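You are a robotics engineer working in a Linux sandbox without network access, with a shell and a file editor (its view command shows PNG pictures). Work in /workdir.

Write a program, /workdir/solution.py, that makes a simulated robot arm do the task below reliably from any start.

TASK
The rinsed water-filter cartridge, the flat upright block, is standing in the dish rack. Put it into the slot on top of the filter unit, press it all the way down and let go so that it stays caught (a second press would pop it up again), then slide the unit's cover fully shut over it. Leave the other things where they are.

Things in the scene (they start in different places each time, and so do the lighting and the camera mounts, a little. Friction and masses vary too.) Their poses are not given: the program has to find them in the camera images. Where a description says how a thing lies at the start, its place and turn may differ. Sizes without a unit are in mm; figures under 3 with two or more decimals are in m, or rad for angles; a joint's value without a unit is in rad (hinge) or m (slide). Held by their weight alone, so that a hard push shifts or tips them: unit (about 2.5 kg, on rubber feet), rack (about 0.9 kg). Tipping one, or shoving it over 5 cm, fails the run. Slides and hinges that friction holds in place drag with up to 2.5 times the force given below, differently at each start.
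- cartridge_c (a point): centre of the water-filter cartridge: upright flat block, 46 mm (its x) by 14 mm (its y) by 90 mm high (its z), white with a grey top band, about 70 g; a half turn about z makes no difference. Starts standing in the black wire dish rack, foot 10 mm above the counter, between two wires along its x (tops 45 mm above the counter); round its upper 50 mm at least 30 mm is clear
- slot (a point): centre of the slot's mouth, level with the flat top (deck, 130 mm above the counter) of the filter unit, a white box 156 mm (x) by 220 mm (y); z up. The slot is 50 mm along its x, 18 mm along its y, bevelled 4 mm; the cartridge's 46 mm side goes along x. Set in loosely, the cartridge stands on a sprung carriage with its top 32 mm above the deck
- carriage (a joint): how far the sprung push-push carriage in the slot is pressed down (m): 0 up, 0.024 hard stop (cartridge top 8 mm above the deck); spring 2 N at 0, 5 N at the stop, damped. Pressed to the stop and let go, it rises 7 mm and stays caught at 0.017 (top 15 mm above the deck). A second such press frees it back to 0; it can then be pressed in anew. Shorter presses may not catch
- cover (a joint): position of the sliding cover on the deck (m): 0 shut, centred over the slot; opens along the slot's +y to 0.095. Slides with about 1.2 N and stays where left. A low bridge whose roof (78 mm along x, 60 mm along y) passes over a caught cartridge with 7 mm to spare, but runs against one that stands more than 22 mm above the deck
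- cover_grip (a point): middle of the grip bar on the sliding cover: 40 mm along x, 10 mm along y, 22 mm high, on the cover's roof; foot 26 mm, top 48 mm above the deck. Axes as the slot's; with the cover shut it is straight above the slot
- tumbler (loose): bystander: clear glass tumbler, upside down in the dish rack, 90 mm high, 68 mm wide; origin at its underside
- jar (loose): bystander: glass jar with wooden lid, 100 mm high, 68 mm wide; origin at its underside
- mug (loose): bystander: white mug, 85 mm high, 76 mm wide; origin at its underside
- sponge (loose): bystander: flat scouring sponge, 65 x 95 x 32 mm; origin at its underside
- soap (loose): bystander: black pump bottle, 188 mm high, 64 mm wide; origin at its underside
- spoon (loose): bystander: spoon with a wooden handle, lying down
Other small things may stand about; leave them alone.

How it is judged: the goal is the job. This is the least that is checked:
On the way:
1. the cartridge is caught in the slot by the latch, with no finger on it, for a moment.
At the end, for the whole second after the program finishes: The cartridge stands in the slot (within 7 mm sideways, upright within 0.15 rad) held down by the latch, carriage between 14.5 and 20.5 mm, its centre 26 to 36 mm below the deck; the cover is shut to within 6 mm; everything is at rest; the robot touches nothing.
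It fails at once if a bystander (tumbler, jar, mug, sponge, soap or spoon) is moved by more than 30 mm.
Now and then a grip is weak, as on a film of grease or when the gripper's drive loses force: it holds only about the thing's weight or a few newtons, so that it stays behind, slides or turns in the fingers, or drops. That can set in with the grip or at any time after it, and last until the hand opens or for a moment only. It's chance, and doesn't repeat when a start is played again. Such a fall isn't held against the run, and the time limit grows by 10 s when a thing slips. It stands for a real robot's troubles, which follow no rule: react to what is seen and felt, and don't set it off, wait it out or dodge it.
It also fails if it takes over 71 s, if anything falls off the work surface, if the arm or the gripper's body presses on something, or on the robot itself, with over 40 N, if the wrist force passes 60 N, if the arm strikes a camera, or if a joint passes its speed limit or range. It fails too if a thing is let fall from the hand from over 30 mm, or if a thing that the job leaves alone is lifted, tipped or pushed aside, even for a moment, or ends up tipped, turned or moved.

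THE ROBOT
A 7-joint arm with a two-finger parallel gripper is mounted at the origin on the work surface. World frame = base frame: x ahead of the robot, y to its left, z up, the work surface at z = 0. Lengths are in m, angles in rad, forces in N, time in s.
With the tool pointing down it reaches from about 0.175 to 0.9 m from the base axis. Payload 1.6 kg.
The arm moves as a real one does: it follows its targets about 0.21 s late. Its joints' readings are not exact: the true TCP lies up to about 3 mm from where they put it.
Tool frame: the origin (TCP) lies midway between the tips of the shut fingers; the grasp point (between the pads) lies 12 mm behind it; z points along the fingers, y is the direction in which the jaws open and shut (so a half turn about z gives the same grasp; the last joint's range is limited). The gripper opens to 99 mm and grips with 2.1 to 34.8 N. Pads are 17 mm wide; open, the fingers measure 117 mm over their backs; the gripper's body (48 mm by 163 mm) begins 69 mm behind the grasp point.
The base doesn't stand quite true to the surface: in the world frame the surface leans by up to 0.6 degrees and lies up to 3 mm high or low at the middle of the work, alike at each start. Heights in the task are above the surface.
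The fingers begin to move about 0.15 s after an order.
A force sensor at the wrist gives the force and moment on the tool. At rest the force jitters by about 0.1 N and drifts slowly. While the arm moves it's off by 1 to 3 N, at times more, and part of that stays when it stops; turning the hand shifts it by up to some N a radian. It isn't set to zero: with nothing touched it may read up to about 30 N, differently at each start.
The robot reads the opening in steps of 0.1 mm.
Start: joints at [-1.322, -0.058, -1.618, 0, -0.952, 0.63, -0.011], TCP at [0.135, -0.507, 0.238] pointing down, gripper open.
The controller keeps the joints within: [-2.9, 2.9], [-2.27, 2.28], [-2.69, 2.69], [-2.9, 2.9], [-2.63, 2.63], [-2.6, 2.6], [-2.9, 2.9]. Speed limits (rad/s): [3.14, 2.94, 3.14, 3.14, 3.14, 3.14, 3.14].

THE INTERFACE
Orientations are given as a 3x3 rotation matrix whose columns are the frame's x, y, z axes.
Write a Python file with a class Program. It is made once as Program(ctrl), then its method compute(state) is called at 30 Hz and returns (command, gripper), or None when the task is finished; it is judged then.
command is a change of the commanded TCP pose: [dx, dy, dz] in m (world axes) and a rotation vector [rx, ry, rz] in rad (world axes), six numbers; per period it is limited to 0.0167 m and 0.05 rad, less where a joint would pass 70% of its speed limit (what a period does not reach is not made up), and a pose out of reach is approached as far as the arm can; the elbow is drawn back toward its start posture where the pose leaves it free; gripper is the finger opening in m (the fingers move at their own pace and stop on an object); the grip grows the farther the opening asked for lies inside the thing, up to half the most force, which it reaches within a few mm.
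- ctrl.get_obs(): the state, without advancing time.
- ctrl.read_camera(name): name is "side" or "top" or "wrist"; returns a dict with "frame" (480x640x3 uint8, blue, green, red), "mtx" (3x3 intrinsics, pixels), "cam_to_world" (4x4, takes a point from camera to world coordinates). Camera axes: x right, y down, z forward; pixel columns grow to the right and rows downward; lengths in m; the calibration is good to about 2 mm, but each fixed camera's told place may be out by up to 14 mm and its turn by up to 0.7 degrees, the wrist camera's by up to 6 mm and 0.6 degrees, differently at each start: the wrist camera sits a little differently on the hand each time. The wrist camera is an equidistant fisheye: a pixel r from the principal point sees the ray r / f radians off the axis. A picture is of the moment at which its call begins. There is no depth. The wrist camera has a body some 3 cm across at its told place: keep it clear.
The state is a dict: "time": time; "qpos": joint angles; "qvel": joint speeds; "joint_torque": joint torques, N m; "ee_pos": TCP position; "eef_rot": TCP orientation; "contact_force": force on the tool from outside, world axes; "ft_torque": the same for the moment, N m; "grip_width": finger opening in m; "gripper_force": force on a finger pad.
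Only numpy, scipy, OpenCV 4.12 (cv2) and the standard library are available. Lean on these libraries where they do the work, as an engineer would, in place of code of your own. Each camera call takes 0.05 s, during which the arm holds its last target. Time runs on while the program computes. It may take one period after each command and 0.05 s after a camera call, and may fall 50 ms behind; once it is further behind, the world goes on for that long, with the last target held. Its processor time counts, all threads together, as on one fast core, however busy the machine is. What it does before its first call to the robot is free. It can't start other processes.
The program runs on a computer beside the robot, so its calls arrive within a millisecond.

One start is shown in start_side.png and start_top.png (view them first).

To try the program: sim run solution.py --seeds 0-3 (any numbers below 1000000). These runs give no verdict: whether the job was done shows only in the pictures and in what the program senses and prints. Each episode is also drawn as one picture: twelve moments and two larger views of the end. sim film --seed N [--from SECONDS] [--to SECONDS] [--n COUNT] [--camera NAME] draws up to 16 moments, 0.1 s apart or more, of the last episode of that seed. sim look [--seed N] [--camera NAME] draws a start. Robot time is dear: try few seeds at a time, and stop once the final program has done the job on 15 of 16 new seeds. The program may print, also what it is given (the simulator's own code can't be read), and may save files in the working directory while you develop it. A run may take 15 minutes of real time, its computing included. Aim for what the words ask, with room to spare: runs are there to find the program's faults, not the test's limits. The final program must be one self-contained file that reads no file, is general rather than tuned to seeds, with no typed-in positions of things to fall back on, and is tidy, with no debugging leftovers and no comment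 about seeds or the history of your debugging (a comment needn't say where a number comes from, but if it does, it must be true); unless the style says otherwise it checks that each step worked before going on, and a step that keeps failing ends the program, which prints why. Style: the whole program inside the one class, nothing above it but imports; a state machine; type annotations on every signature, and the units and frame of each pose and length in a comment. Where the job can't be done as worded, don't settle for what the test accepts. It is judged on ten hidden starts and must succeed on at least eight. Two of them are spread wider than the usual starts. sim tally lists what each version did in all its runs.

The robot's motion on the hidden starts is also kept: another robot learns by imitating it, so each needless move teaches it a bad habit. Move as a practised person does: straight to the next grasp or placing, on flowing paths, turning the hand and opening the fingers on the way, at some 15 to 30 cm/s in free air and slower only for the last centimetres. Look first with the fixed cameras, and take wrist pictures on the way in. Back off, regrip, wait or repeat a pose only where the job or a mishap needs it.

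View /workdir/start_side.png

View /workdir/start_top.png

```bash
cd /workdir; ls -la; sim --help; sim run --help; sim look --help; sim film --help; nproc; python3 -V
```

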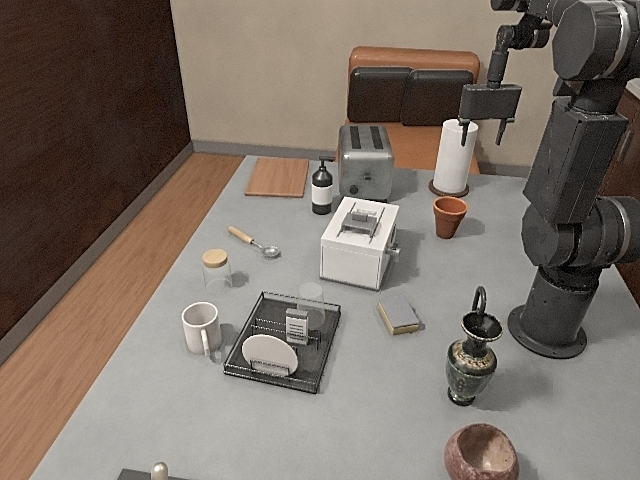

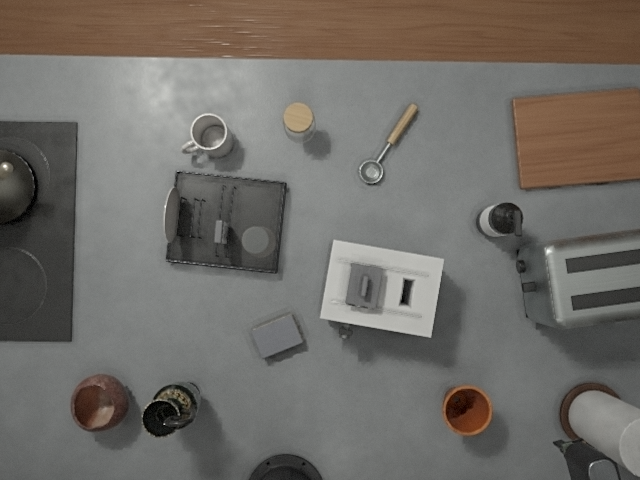

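```text
total 852
drwxr-xr-x  3 agent agent   4096 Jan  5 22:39 .
drwxr-xr-x 23 root  root    4096 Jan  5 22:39 ..
drwxr-xr-x  2 agent agent   4096 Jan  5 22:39 pics
-rw-r--r--  1 agent agent 489479 Jan  1  1970 start_side.png
-rw-r--r--  1 agent agent 368056 Jan  1  1970 start_top.png
usage: sim [-h] {run,look,film,tally} ...

positional arguments:
  {run,look,film,tally}

options:
  -h, --help            show this help message and exit
usage: sim run [-h] [--seeds SEEDS] [--film] program

positional arguments:
  program

options:
  -h, --help     show this help message and exit
  --seeds SEEDS
  --film
usage: sim look [-h] [--seed SEED] [--camera CAMERA]

options:
  -h, --help       show this help message and exit
  --seed SEED
  --camera CAMERA
usage: sim film [-h] [--seed SEED] [--from START] [--to STOP] [--n N]
                [--camera CAMERA]

options:
  -h, --help       show this help message and exit
  --seed SEED
  --from START
  --to STOP
  --n N
  --camera CAMERA
4
Python 3.13.15
```

```bash
cd /workdir; mkdir -p data; cat > snap.py <<'E'
import numpy as np, pickle, time, os
class Program:
    def __init__(s, ctrl): s.c=ctrl
    def compute(s, st):
        d={n:s.c.read_camera(n) for n in ("side","top","wrist")}
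        d['st']=st
        k=int(abs(d['top']['cam_to_world'][0,3])*1e9)%1000000
        pickle.dump(d,open(f'data/snap_{k}.pkl','wb'))
        np.set_printoptions(precision=4,suppress=True)
        print('key',k); 
        for n in ("side","top","wrist"): print(n,d[n]['mtx'].ravel(),d[n]['cam_to_world'][:3], d[n].keys())
        print(st)
        return None
E
time sim run snap.py --seeds 0-1; ls data pics; sim look --seed 2; sim tally
```

```text
seed 0: ran (1.45 s)
  peaks (forces smoothed over 0.04 s; joint_speed as a share of its limit): {'wrist_N': 0.03, 'joint_speed': 0.0}
  printed:
    key 193086
    side [471.7664   0.     318.5933   0.     471.7664 241.7406   0.       0.
       1.    ] [[-0.9877 -0.1038  0.1173  0.4213]
     [-0.156   0.5826 -0.7977  0.8432]
     [ 0.0144 -0.8061 -0.5916  0.7886]] dict_keys(['frame', 'mtx', 'cam_to_world'])
    top [584.8499   0.     326.2314   0.     584.8499 247.1895   0.       0.
       1.    ] [[-0.013  -0.9975  0.0701  0.4792]
     [-0.9999  0.013  -0.0009 -0.0712]
     [-0.     -0.0701 -0.9975  1.2628]] dict_keys(['frame', 'mtx', 'cam_to_world'])
    wrist [371.6483   0.     320.5267   0.     371.6483 238.5637   0.       0.
       1.    ] [[-0.9666 -0.2443 -0.0772  0.1564]
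     [-0.2562  0.9203  0.2957 -0.5872]
     [-0.0012  0.3056 -0.9522  0.388 ]] dict_keys(['frame', 'mtx', 'cam_to_world'])
    {'time': 0.0, 'qpos': array([-1.3223, -0.0576, -1.6177,  0.0001, -0.952 ,  0.6298, -0.0113]), 'qvel': array([-0.0008, -0.0003, -0.0014, -0.0002,  0.0004,  0.0005,  0.0003]), 'joint_torque': array([ -0.1375, -20.6506,  22.3472,  -0.577 ,   1.4824,  -0.0001,
             0.0056]), 'ee_pos': array([ 0.1349, -0.5073,  0.2385]), 'eef_rot': array([[-0.2569,  0.9664, -0.    ],
           [ 0.9664,  0.2569,  0.0003],
           [ 0.0003,  0.0001, -1.    ]]), 'contact_force': array([ 2.3131,  4.4003, -7.3676]), 'ft_torque': array([ 0.1453, -0.1524, -0.0486]), 'gripper_force': 0.0, 'grip_width': 0.09912}
seed 1: ran (1.45 s)
  peaks (forces smoothed over 0.04 s; joint_speed as a share of its limit): {'wrist_N': 0.03, 'joint_speed': 0.0}
  printed:
    key 692380
    side [471.7664   0.     318.5933   0.     471.7664 241.7406   0.       0.
       1.    ] [[-0.9921 -0.0563  0.1124  0.421 ]
     [-0.1239  0.592  -0.7964  0.8566]
     [-0.0217 -0.804  -0.5943  0.804 ]] dict_keys(['frame', 'mtx', 'cam_to_world'])
    top [584.8499   0.     326.2314   0.     584.8499 247.1895   0.       0.
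       1.    ] [[-0.0198 -0.9965  0.0807  0.4517]
     [-0.9998  0.0205  0.0074 -0.0576]
     [-0.0091 -0.0806 -0.9967  1.2773]] dict_keys(['frame', 'mtx', 'cam_to_world'])
    wrist [371.6483   0.     320.5267   0.     371.6483 238.5637   0.       0.
       1.    ] [[-0.9666 -0.2443 -0.0772  0.1564]
     [-0.2562  0.9203  0.2957 -0.5872]
     [-0.0012  0.3056 -0.9522  0.388 ]] dict_keys(['frame', 'mtx', 'cam_to_world'])
    {'time': 0.0, 'qpos': array([-1.3223, -0.0576, -1.6177,  0.0001, -0.952 ,  0.6298, -0.0113]), 'qvel': array([-0.0007, -0.    ,  0.0003,  0.0005,  0.0005, -0.0002,  0.0005]), 'joint_torque': array([ -0.1366, -20.6446,  22.3501,  -0.5698,   1.4878,   0.0022,
             0.0055]), 'ee_pos': array([ 0.1349, -0.5073,  0.2385]), 'eef_rot': array([[-0.2569,  0.9664, -0.    ],
           [ 0.9664,  0.2569,  0.0003],
           [ 0.0003,  0.0001, -1.    ]]), 'contact_force': array([ 0.6427, -4.2274, -1.9007]), 'ft_torque': array([-0.0474, -0.016 , -0.0084]), 'gripper_force': 0.0, 'grip_width': 0.09912}
2 run
data:
snap_193086.pkl
snap_692380.pkl

pics:
picture: /workdir/pics/look_1.png
version 1, snap.py: 2 runs, on seeds 0-1; peak wrist force 0 N, highest fall 0 mm, largest shift of a thing to be left alone 0 mm
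The program as it stands hasn't run.

real	0m3.984s
user	0m0.031s
sys	0m0.007s
```

```bash
cd /workdir; mv data/snap_193086.pkl data/s0.pkl; mv data/snap_692380.pkl data/s1.pkl
sim run snap.py --seeds 2-15 | grep -E "^seed|key [0-9]" | paste - - | awk '{gsub(":","",$2); system("mv data/snap_"$NF".pkl data/s"$2".pkl")}'; ls data
cat > mont.py <<'E'
import pickle,cv2,numpy as np
for cam in ('top','side'):
    ims=[pickle.load(open(f'data/s{i}.pkl','rb'))[cam]['frame'] for i in range(12)]
    cv2.imwrite(f'pics/m_{cam}.png',np.vstack([np.hstack(ims[i:i+3]) for i in range(0,12,3)]))
E
python3 mont.py
```

View /workdir/pics/m_top.png

View /workdir/pics/m_side.png

```text
s0.pkl
s1.pkl
s10.pkl
s11.pkl
s12.pkl
s13.pkl
s14.pkl
s15.pkl
s2.pkl
s3.pkl
s4.pkl
s5.pkl
s6.pkl
s7.pkl
s8.pkl
s9.pkl
```

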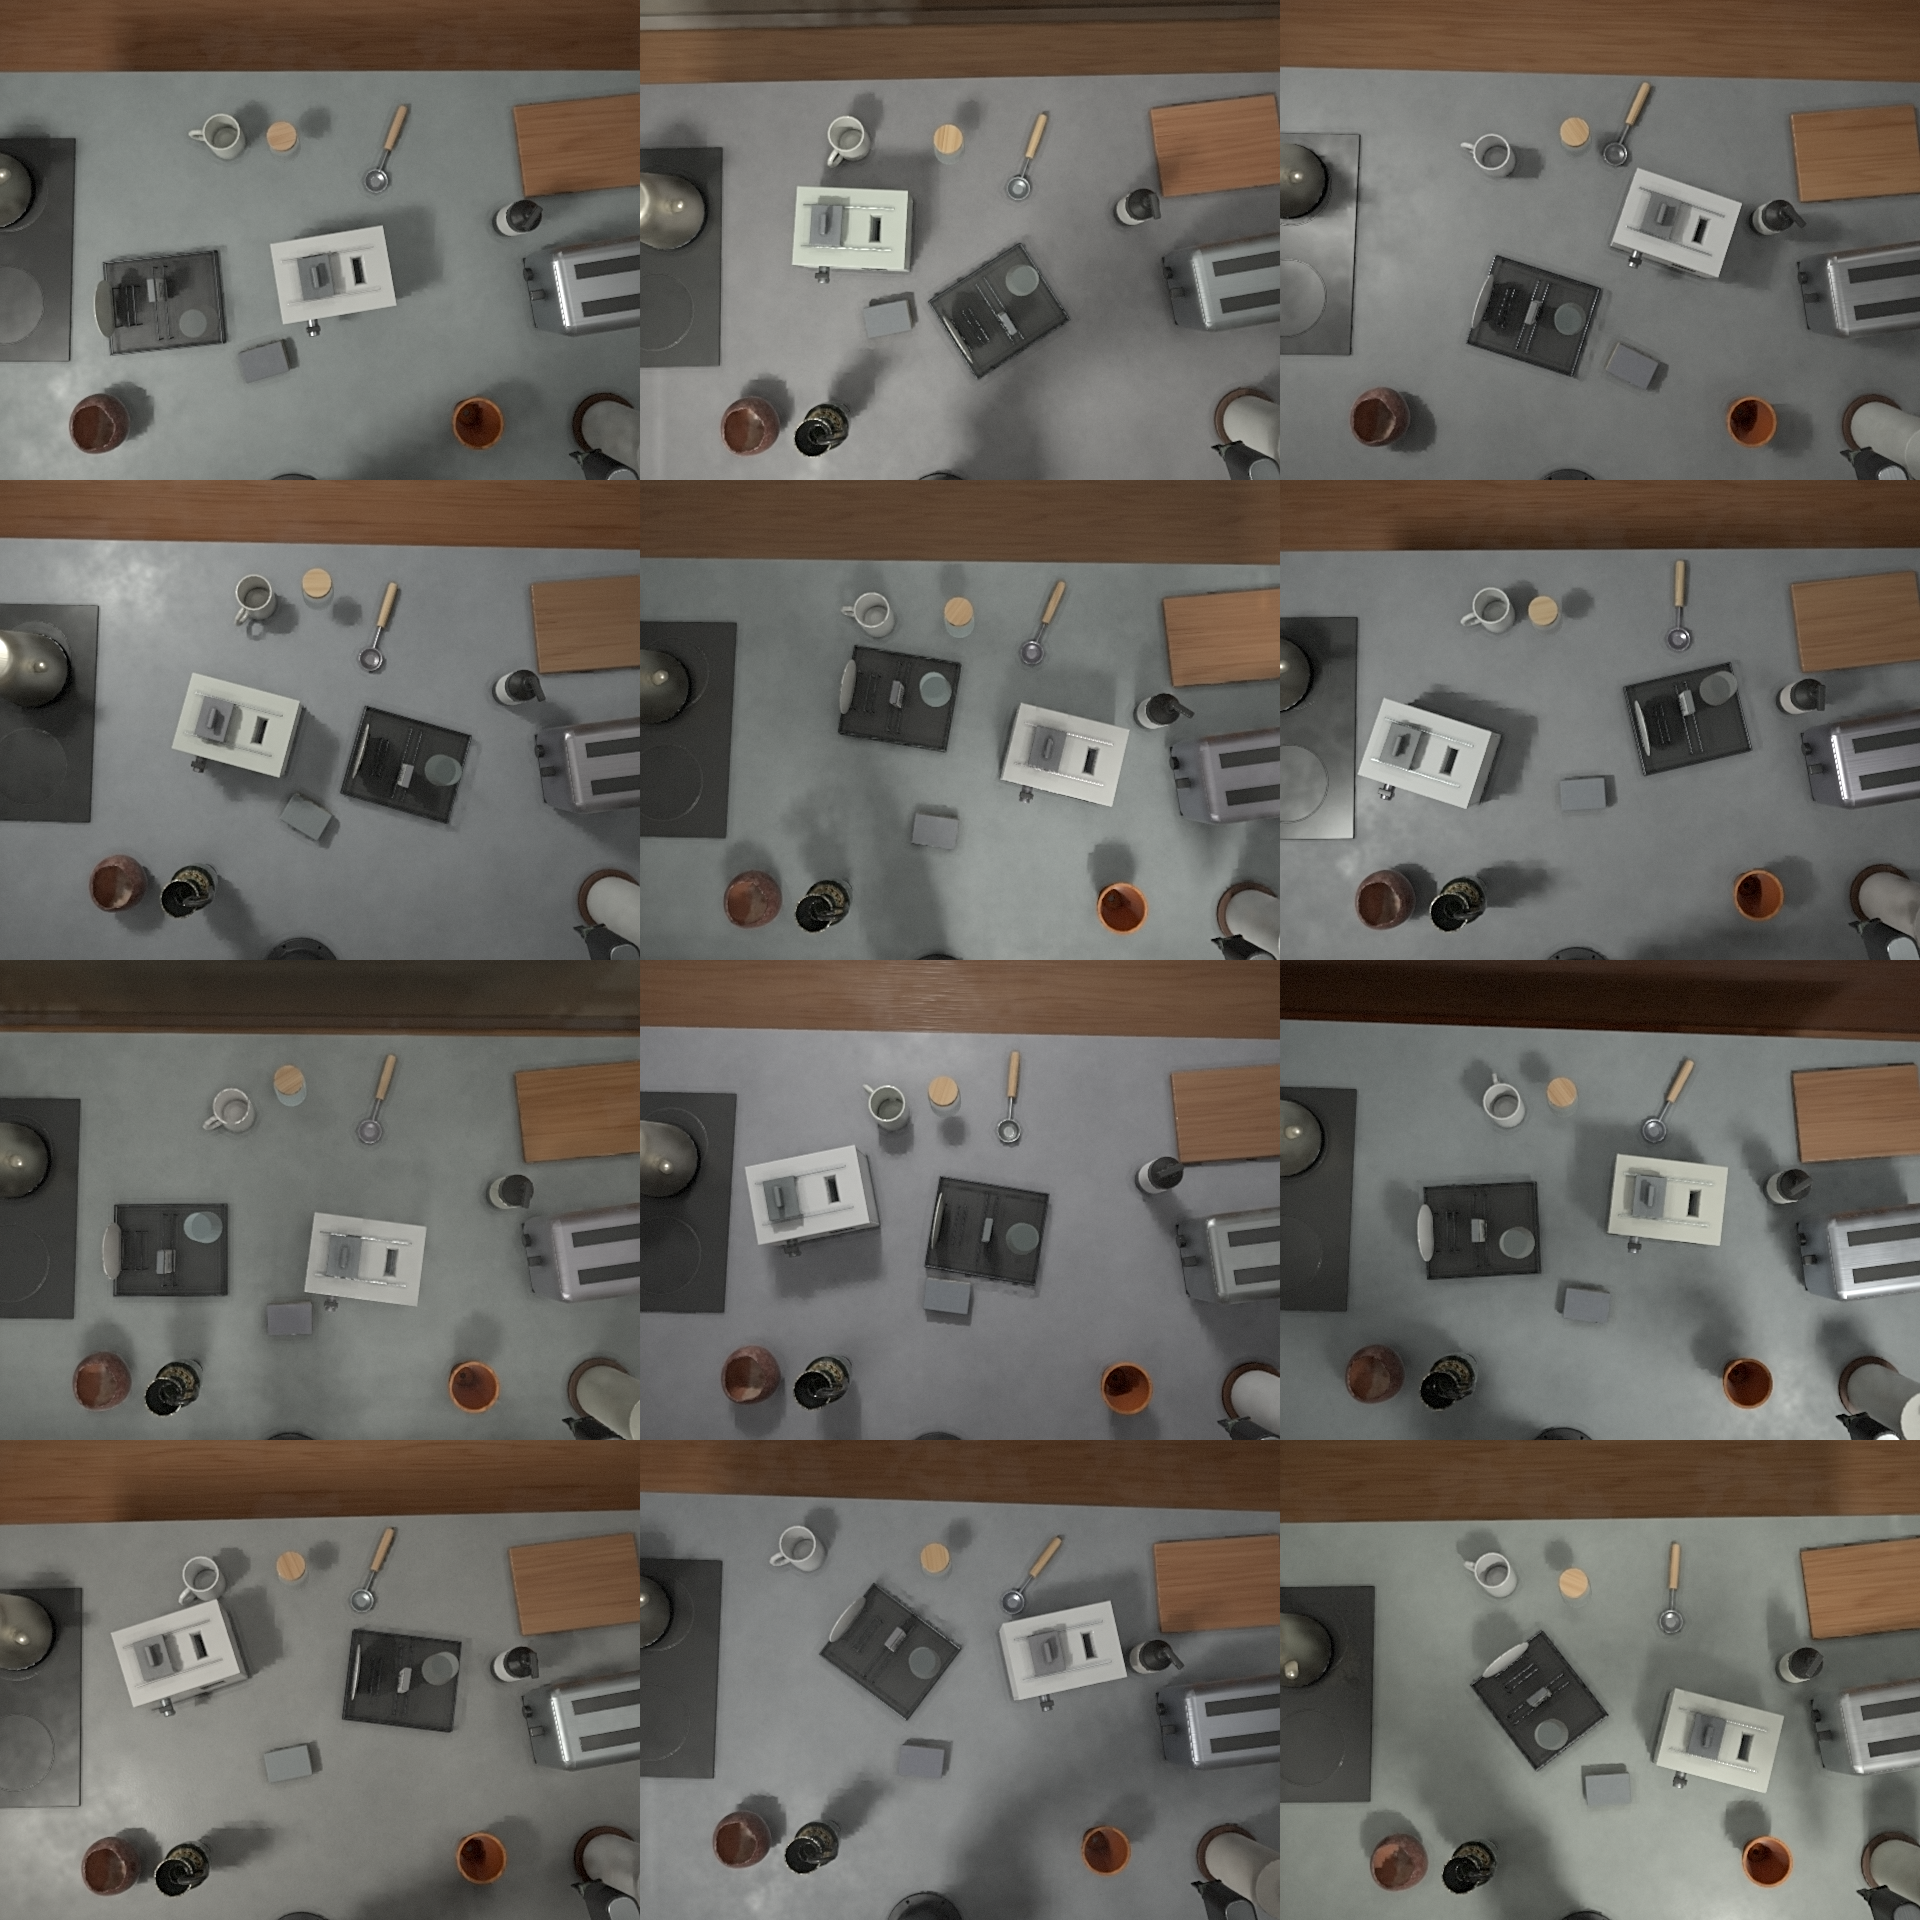

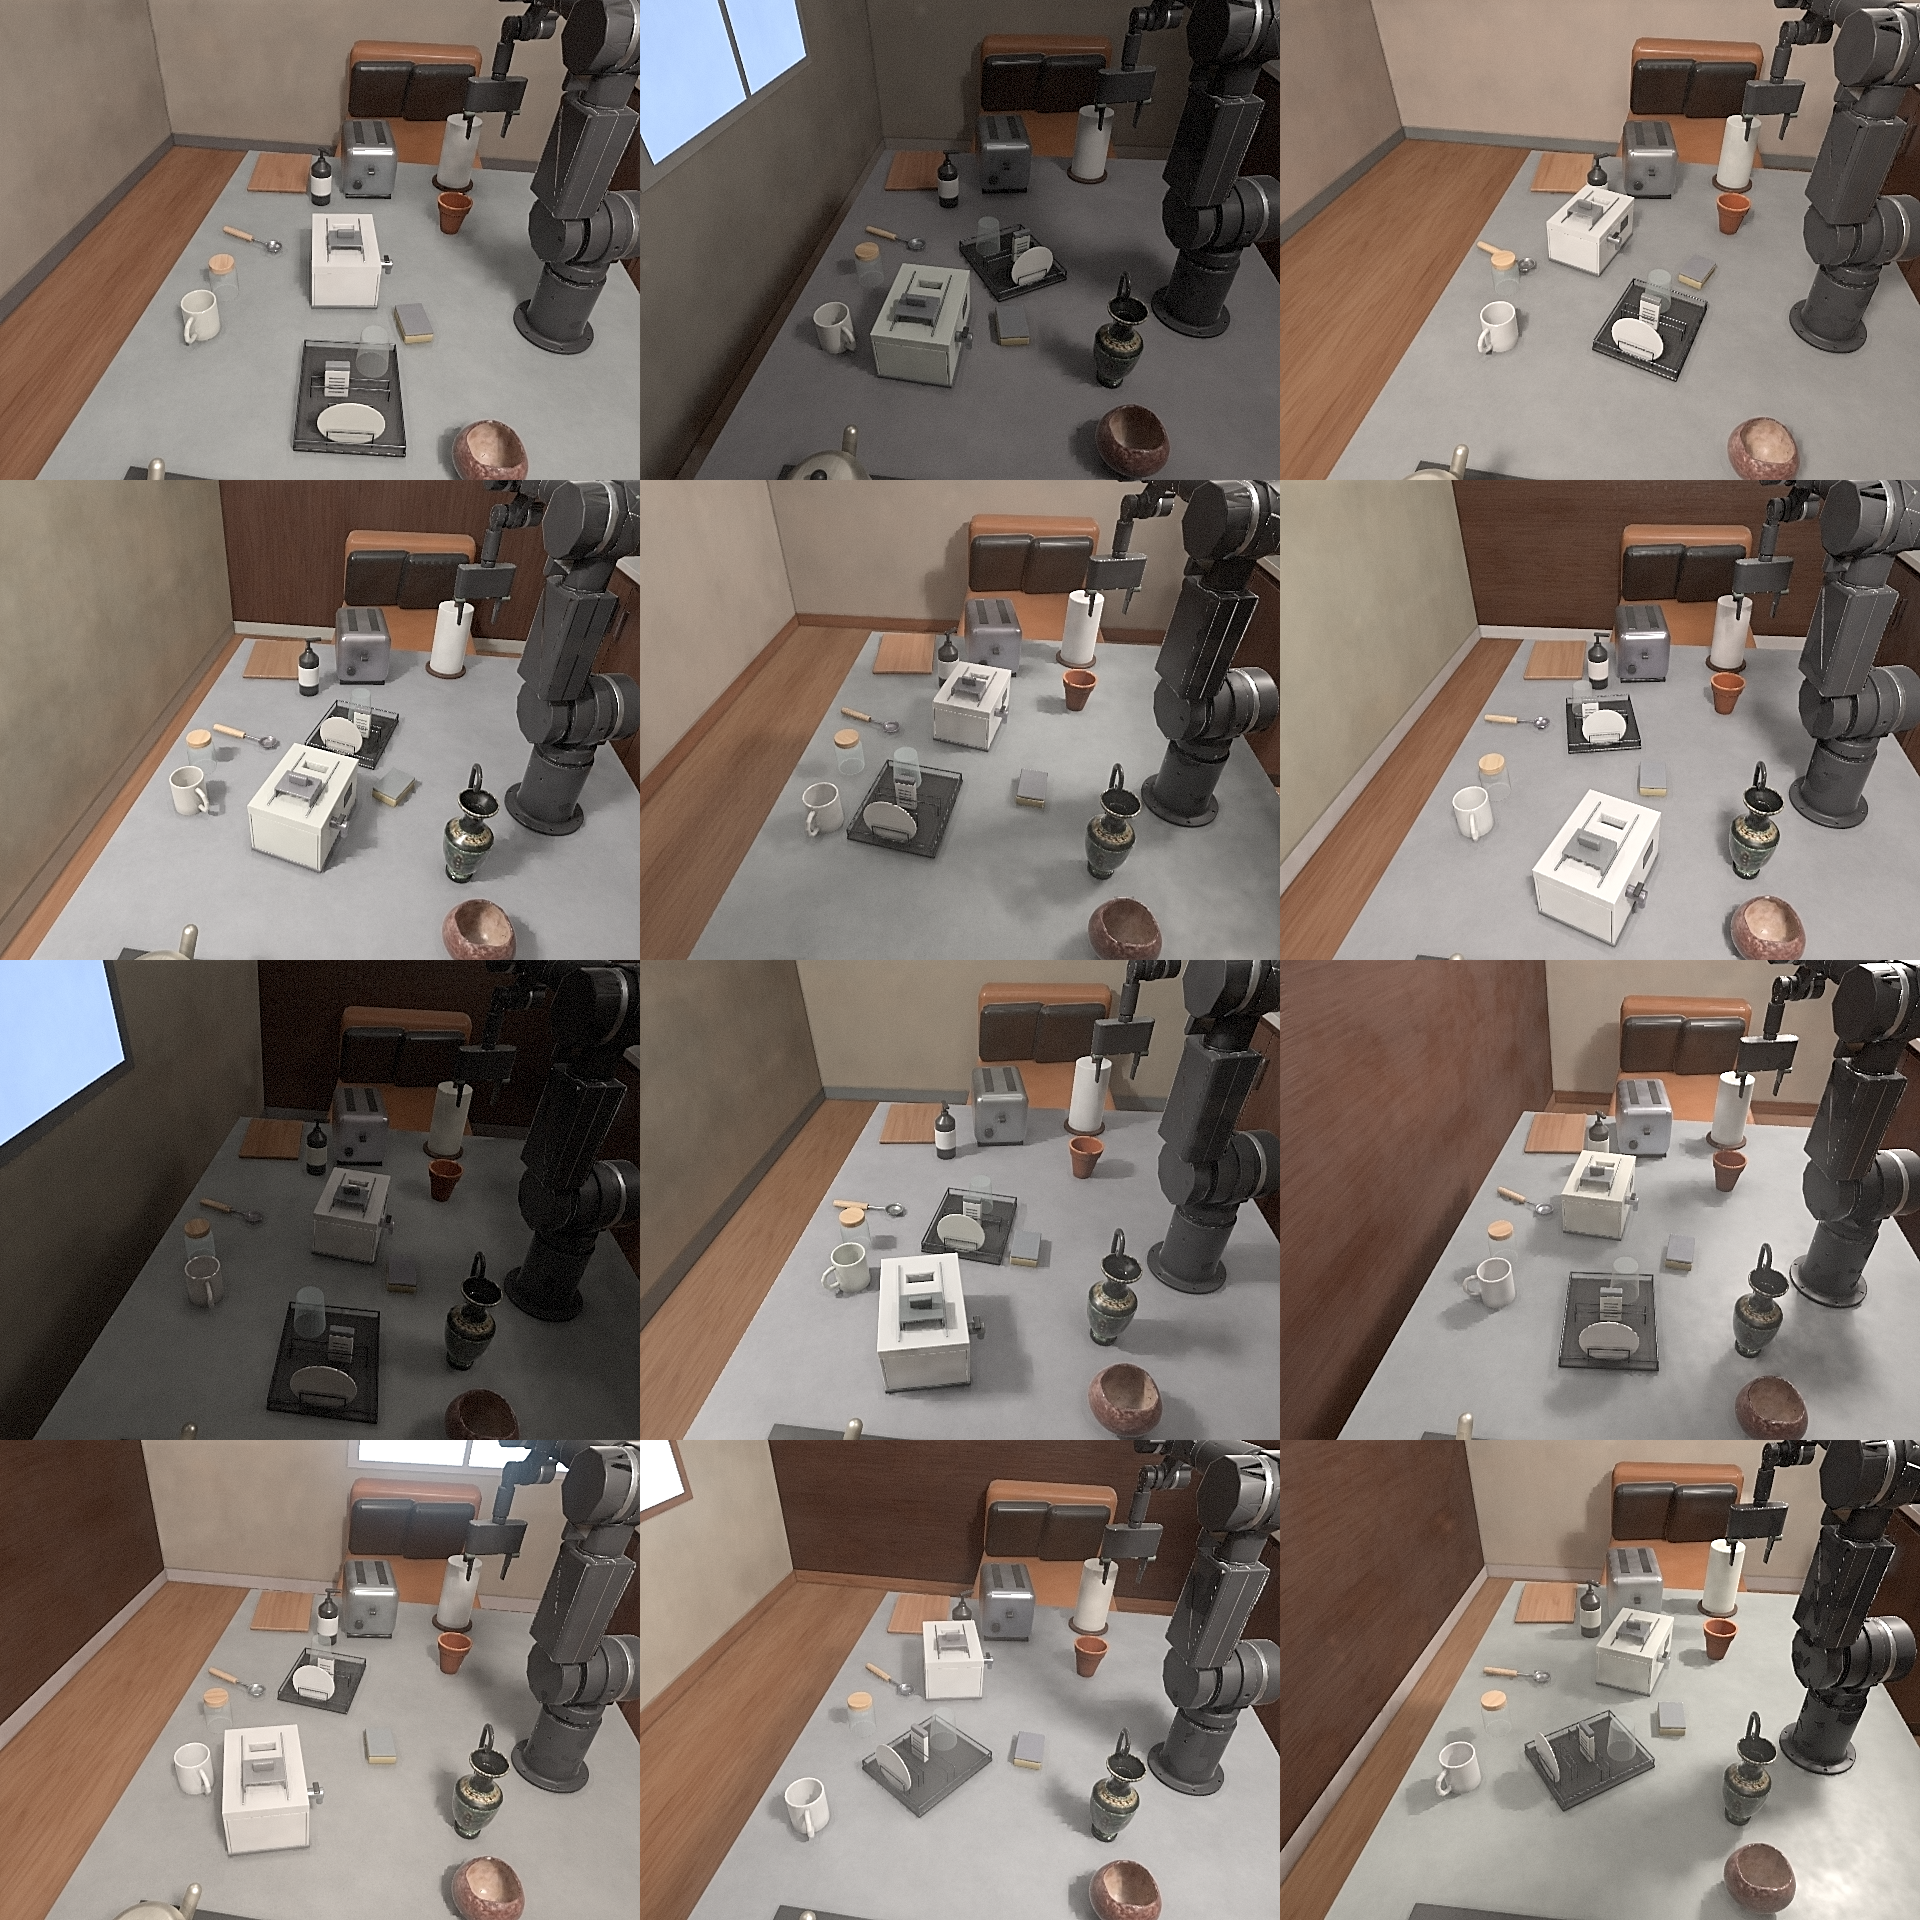

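```bash
cd /workdir; cat > v.py <<'E'
import pickle,cv2,numpy as np
np.set_printoptions(precision=4,suppress=True)
def L(i): return pickle.load(open(f'data/s{i}.pkl','rb'))
def grid(ims,n):
    ims=list(ims)
    while len(ims)%n: ims.append(np.zeros_like(ims[0]))
    return np.vstack([np.hstack(ims[i:i+n]) for i in range(0,len(ims),n)])
E
cat > a.py <<'E'
from v import *
d=L(0); st=d['st']; T=np.eye(4);T[:3,:3]=st['eef_rot'];T[:3,3]=st['ee_pos']
print(np.linalg.inv(T)@d['wrist']['cam_to_world'])
cv2.imwrite('pics/a.png',grid([L(i)['wrist']['frame'] for i in range(4)],2))
c=[(0,165,300),(1,360,310),(5,410,237),(6,170,290),(0,335,275),(1,212,230),(5,150,272),(6,365,300)]
cv2.imwrite('pics/b.png',grid([cv2.resize(L(i)['top']['frame'][y-80:y+80,x-80:x+80],None,fx=3,fy=3,interpolation=cv2.INTER_CUBIC) for i,x,y in c],4))
E
python3 a.py
```

View /workdir/pics/a.png

View /workdir/pics/b.png

```text
[[ 0.0007  0.9522  0.3053 -0.0827]
 [-1.      0.0003  0.0012  0.0003]
 [ 0.0011 -0.3053  0.9522 -0.1496]
 [ 0.      0.      0.      1.    ]]
```

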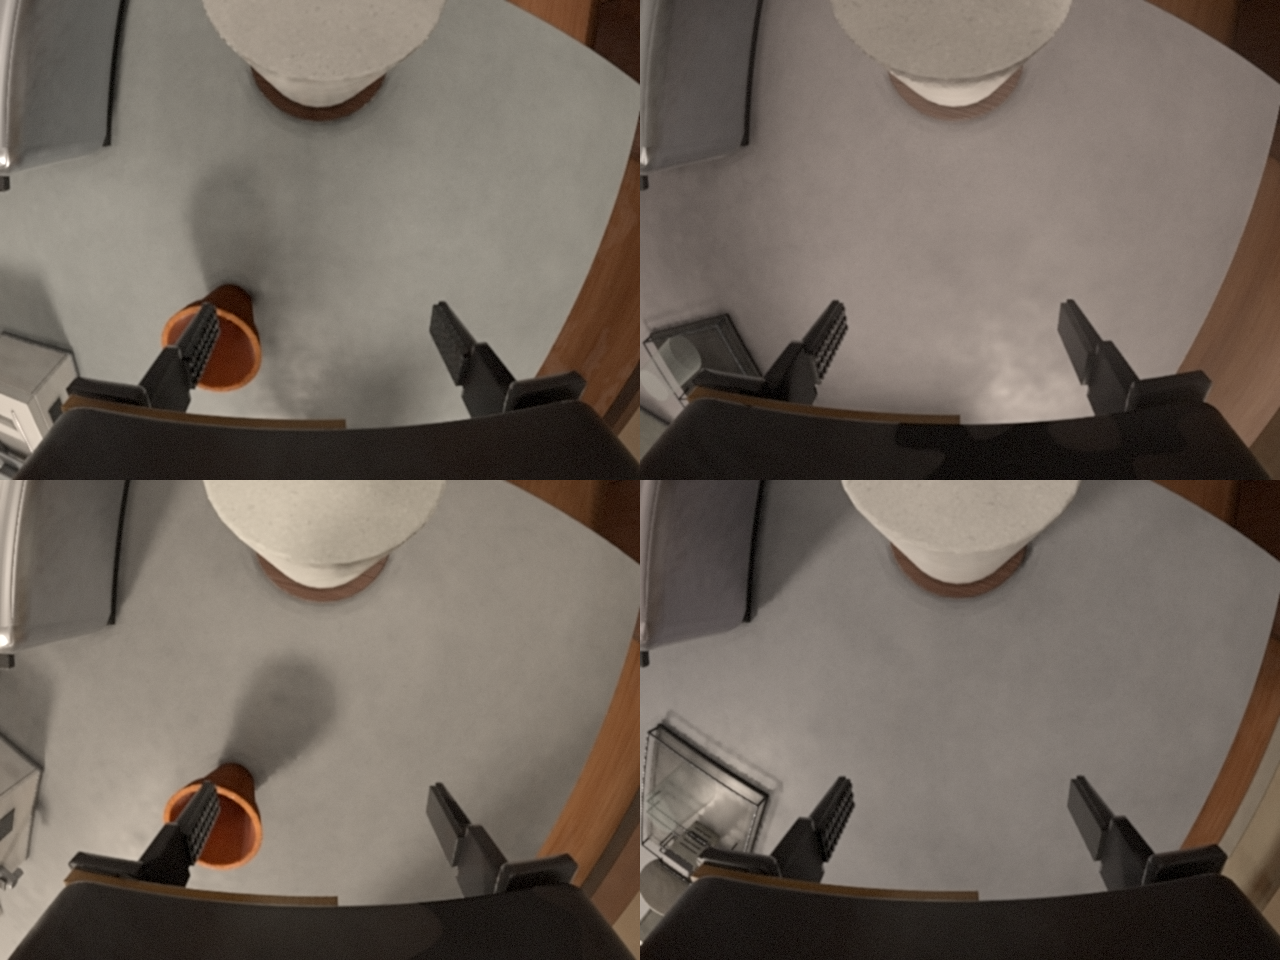

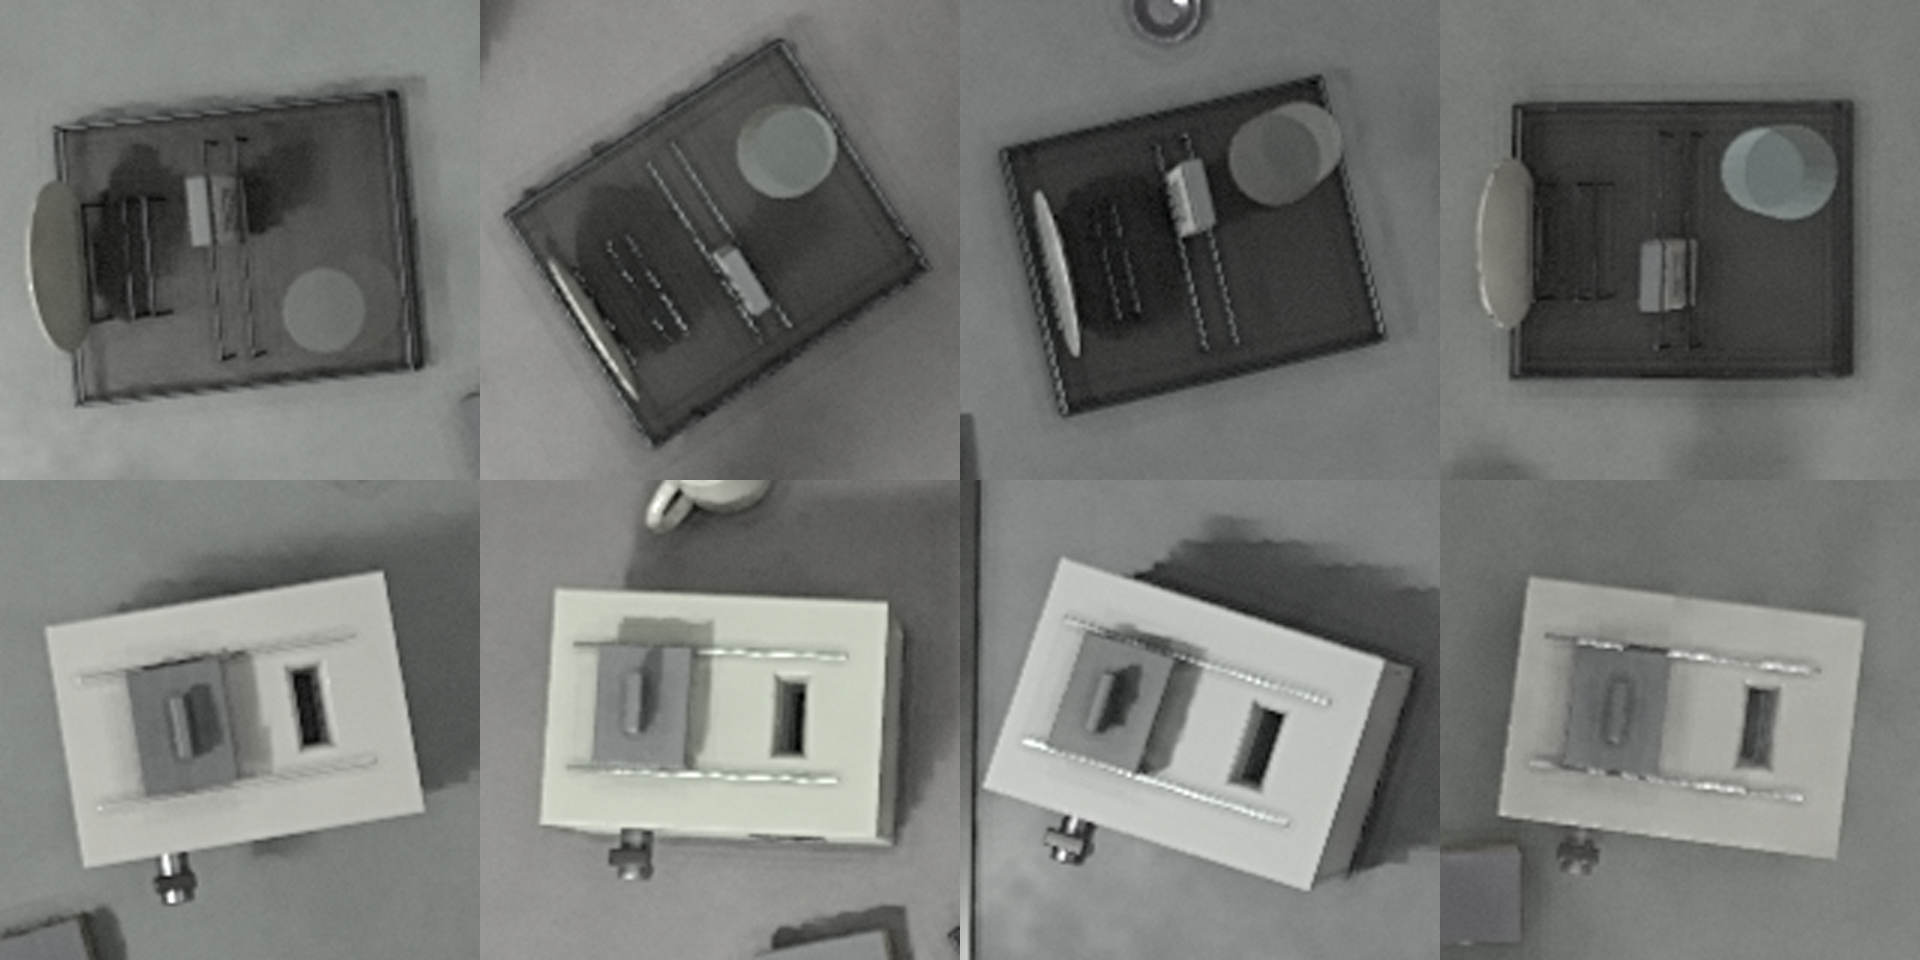

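```bash
cd /workdir; cat >> v.py <<'E'
def proj(cam,P,fish=False):
    T=cam['cam_to_world'];K=cam['mtx'];q=(P-T[:3,3])@T[:3,:3]
    if fish:
        r=np.hypot(q[...,0],q[...,1])+1e-12; s=np.arctan2(r,q[...,2])/r
    else: s=1/q[...,2]
    return q[...,:2]*s[...,None]*K[0,0]+K[:2,2]
def rect(cam,c,yaw,hx,hy,res,fish=False):
    u,v=np.meshgrid(np.arange(-hx,hx,res),np.arange(-hy,hy,res))
    P=np.stack([c[0]+u*np.cos(yaw)-v*np.sin(yaw),c[1]+u*np.sin(yaw)+v*np.cos(yaw),0*u+c[2]],-1)
    return cv2.remap(cam['frame'],proj(cam,P,fish).astype(np.float32),None,cv2.INTER_CUBIC)
def findrect(cam,z,size,sign):
    res=.003
    g=cv2.cvtColor(rect(cam,(.5,0,z),0,.4,.6,res),cv2.COLOR_BGR2GRAY); g=cv2.GaussianBlur(g,(0,0),.8)
    best=(9,)
    for t in range(30,230,8):
        m=((g>t) if sign>0 else (g<t)).astype(np.uint8)
        for c in cv2.findContours(m,cv2.RETR_LIST,cv2.CHAIN_APPROX_SIMPLE)[0]:
            a=cv2.contourArea(c)*res*res
            if not .5<a/size[0]/size[1]<1.6: continue
            (x,y),(w,h),an=cv2.minAreaRect(c)
            if w>h: w,h,an=h,w,an-90
            e=abs(w*res/size[0]-1)+abs(h*res/size[1]-1)+1-a/(w*h*res*res)
            if e<best[0]: best=(e,.1+x*res,-.6+y*res,np.radians(an),w*res,h*res,t)
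    return np.array(best)
E
cat > a.py <<'E'
from v import *
A=[];B=[]
for i in range(16):
    c=L(i)['top'];u=findrect(c,.13,(.156,.22),1);r=findrect(c,.03,(.195,.24),-1);print(i,u,r)
    A.append(rect(c,(u[1],u[2],.13),u[3],.12,.14,.001));B.append(rect(c,(r[1],r[2],.1),r[3],.12,.14,.001))
cv2.imwrite('pics/a.png',grid(A+B,8))
E
python3 a.py
```

View /workdir/pics/a.png

```text
0 [  0.1455   0.5018  -0.0837   0.151    0.1642   0.2194 166.    ] [  0.1533   0.5037  -0.0844   0.1543   0.191    0.2499 142.    ]
1 [  0.0529   0.5874   0.1809  -0.0624   0.1564   0.2186 182.    ] [  0.149    0.5993   0.2018  -0.0611   0.1797   0.2464 166.    ]
2 [  0.0403   0.616   -0.2093  -0.3148   0.1556   0.2205 158.    ] [ 0.0962  0.4219  0.0786 -0.2961  0.1994  0.2422 70.    ]
3 [  0.046    0.5381   0.1296  -0.2368   0.156    0.2218 158.    ] [ 0.1314  0.4623 -0.2248 -0.2552  0.2043  0.2454 86.    ]
4 [  0.0541   0.4988  -0.246   -0.2386   0.155    0.2193 158.    ] [ 0.1163  0.6214  0.0966 -0.1651  0.1958  0.2357 54.    ]
5 [  0.0536   0.4983   0.2853  -0.3321   0.1569   0.2196 166.    ] [ 0.1273  0.5646 -0.2419  0.209   0.1996  0.2431 86.    ]
6 [  0.0437   0.4551  -0.1555  -0.1107   0.1564   0.2206 142.    ] [ 0.0663  0.4656  0.2505  0.0213  0.1944  0.2405 70.    ]
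7 [  0.0383   0.5653   0.2636   0.2311   0.1561   0.22   158.    ] [ 0.128   0.5082 -0.0928 -0.1297  0.1981  0.2348 62.    ]
8 [  0.0576   0.5693  -0.2064  -0.0965   0.1571   0.2209 158.    ] [ 0.0787  0.5032  0.1771  0.0739  0.1958  0.2398 54.    ]
9 [  0.0378   0.6458   0.2388   0.2898   0.156    0.2204 158.    ] [ 0.1185  0.5875 -0.2258 -0.1526  0.2057  0.2452 94.    ]
10 [  0.0786   0.6069  -0.2624   0.2326   0.1558   0.2277 142.    ] [ 0.0959  0.609   0.0913 -0.6227  0.1975  0.2386 78.    ]
11 [ 0.3181  0.519   0.0838 -0.9151  0.1919  0.2221 86.    ] [ 0.129   0.524   0.0966 -0.9035  0.2019  0.2381 86.    ]
12 [  0.0751   0.4542   0.1761  -0.2721   0.1513   0.2208 166.    ] [  0.1905   0.4527   0.1958  -0.2783   0.1727   0.2497 158.    ]
13 [  0.0725   0.6271  -0.2146   0.2606   0.1529   0.2222 150.    ] [  0.1847   0.6327  -0.229    0.2615   0.1914   0.2548 126.    ]
14 [  0.064    0.5728   0.279    0.1587   0.1526   0.2205 158.    ] [  0.1743   0.5802   0.3077   0.1618   0.1724   0.2457 158.    ]
15 [  0.046    0.6048  -0.1366  -0.1073   0.1557   0.2213 166.    ] [  0.1627   0.6166  -0.1435  -0.1092   0.1756   0.2465 166.    ]
```

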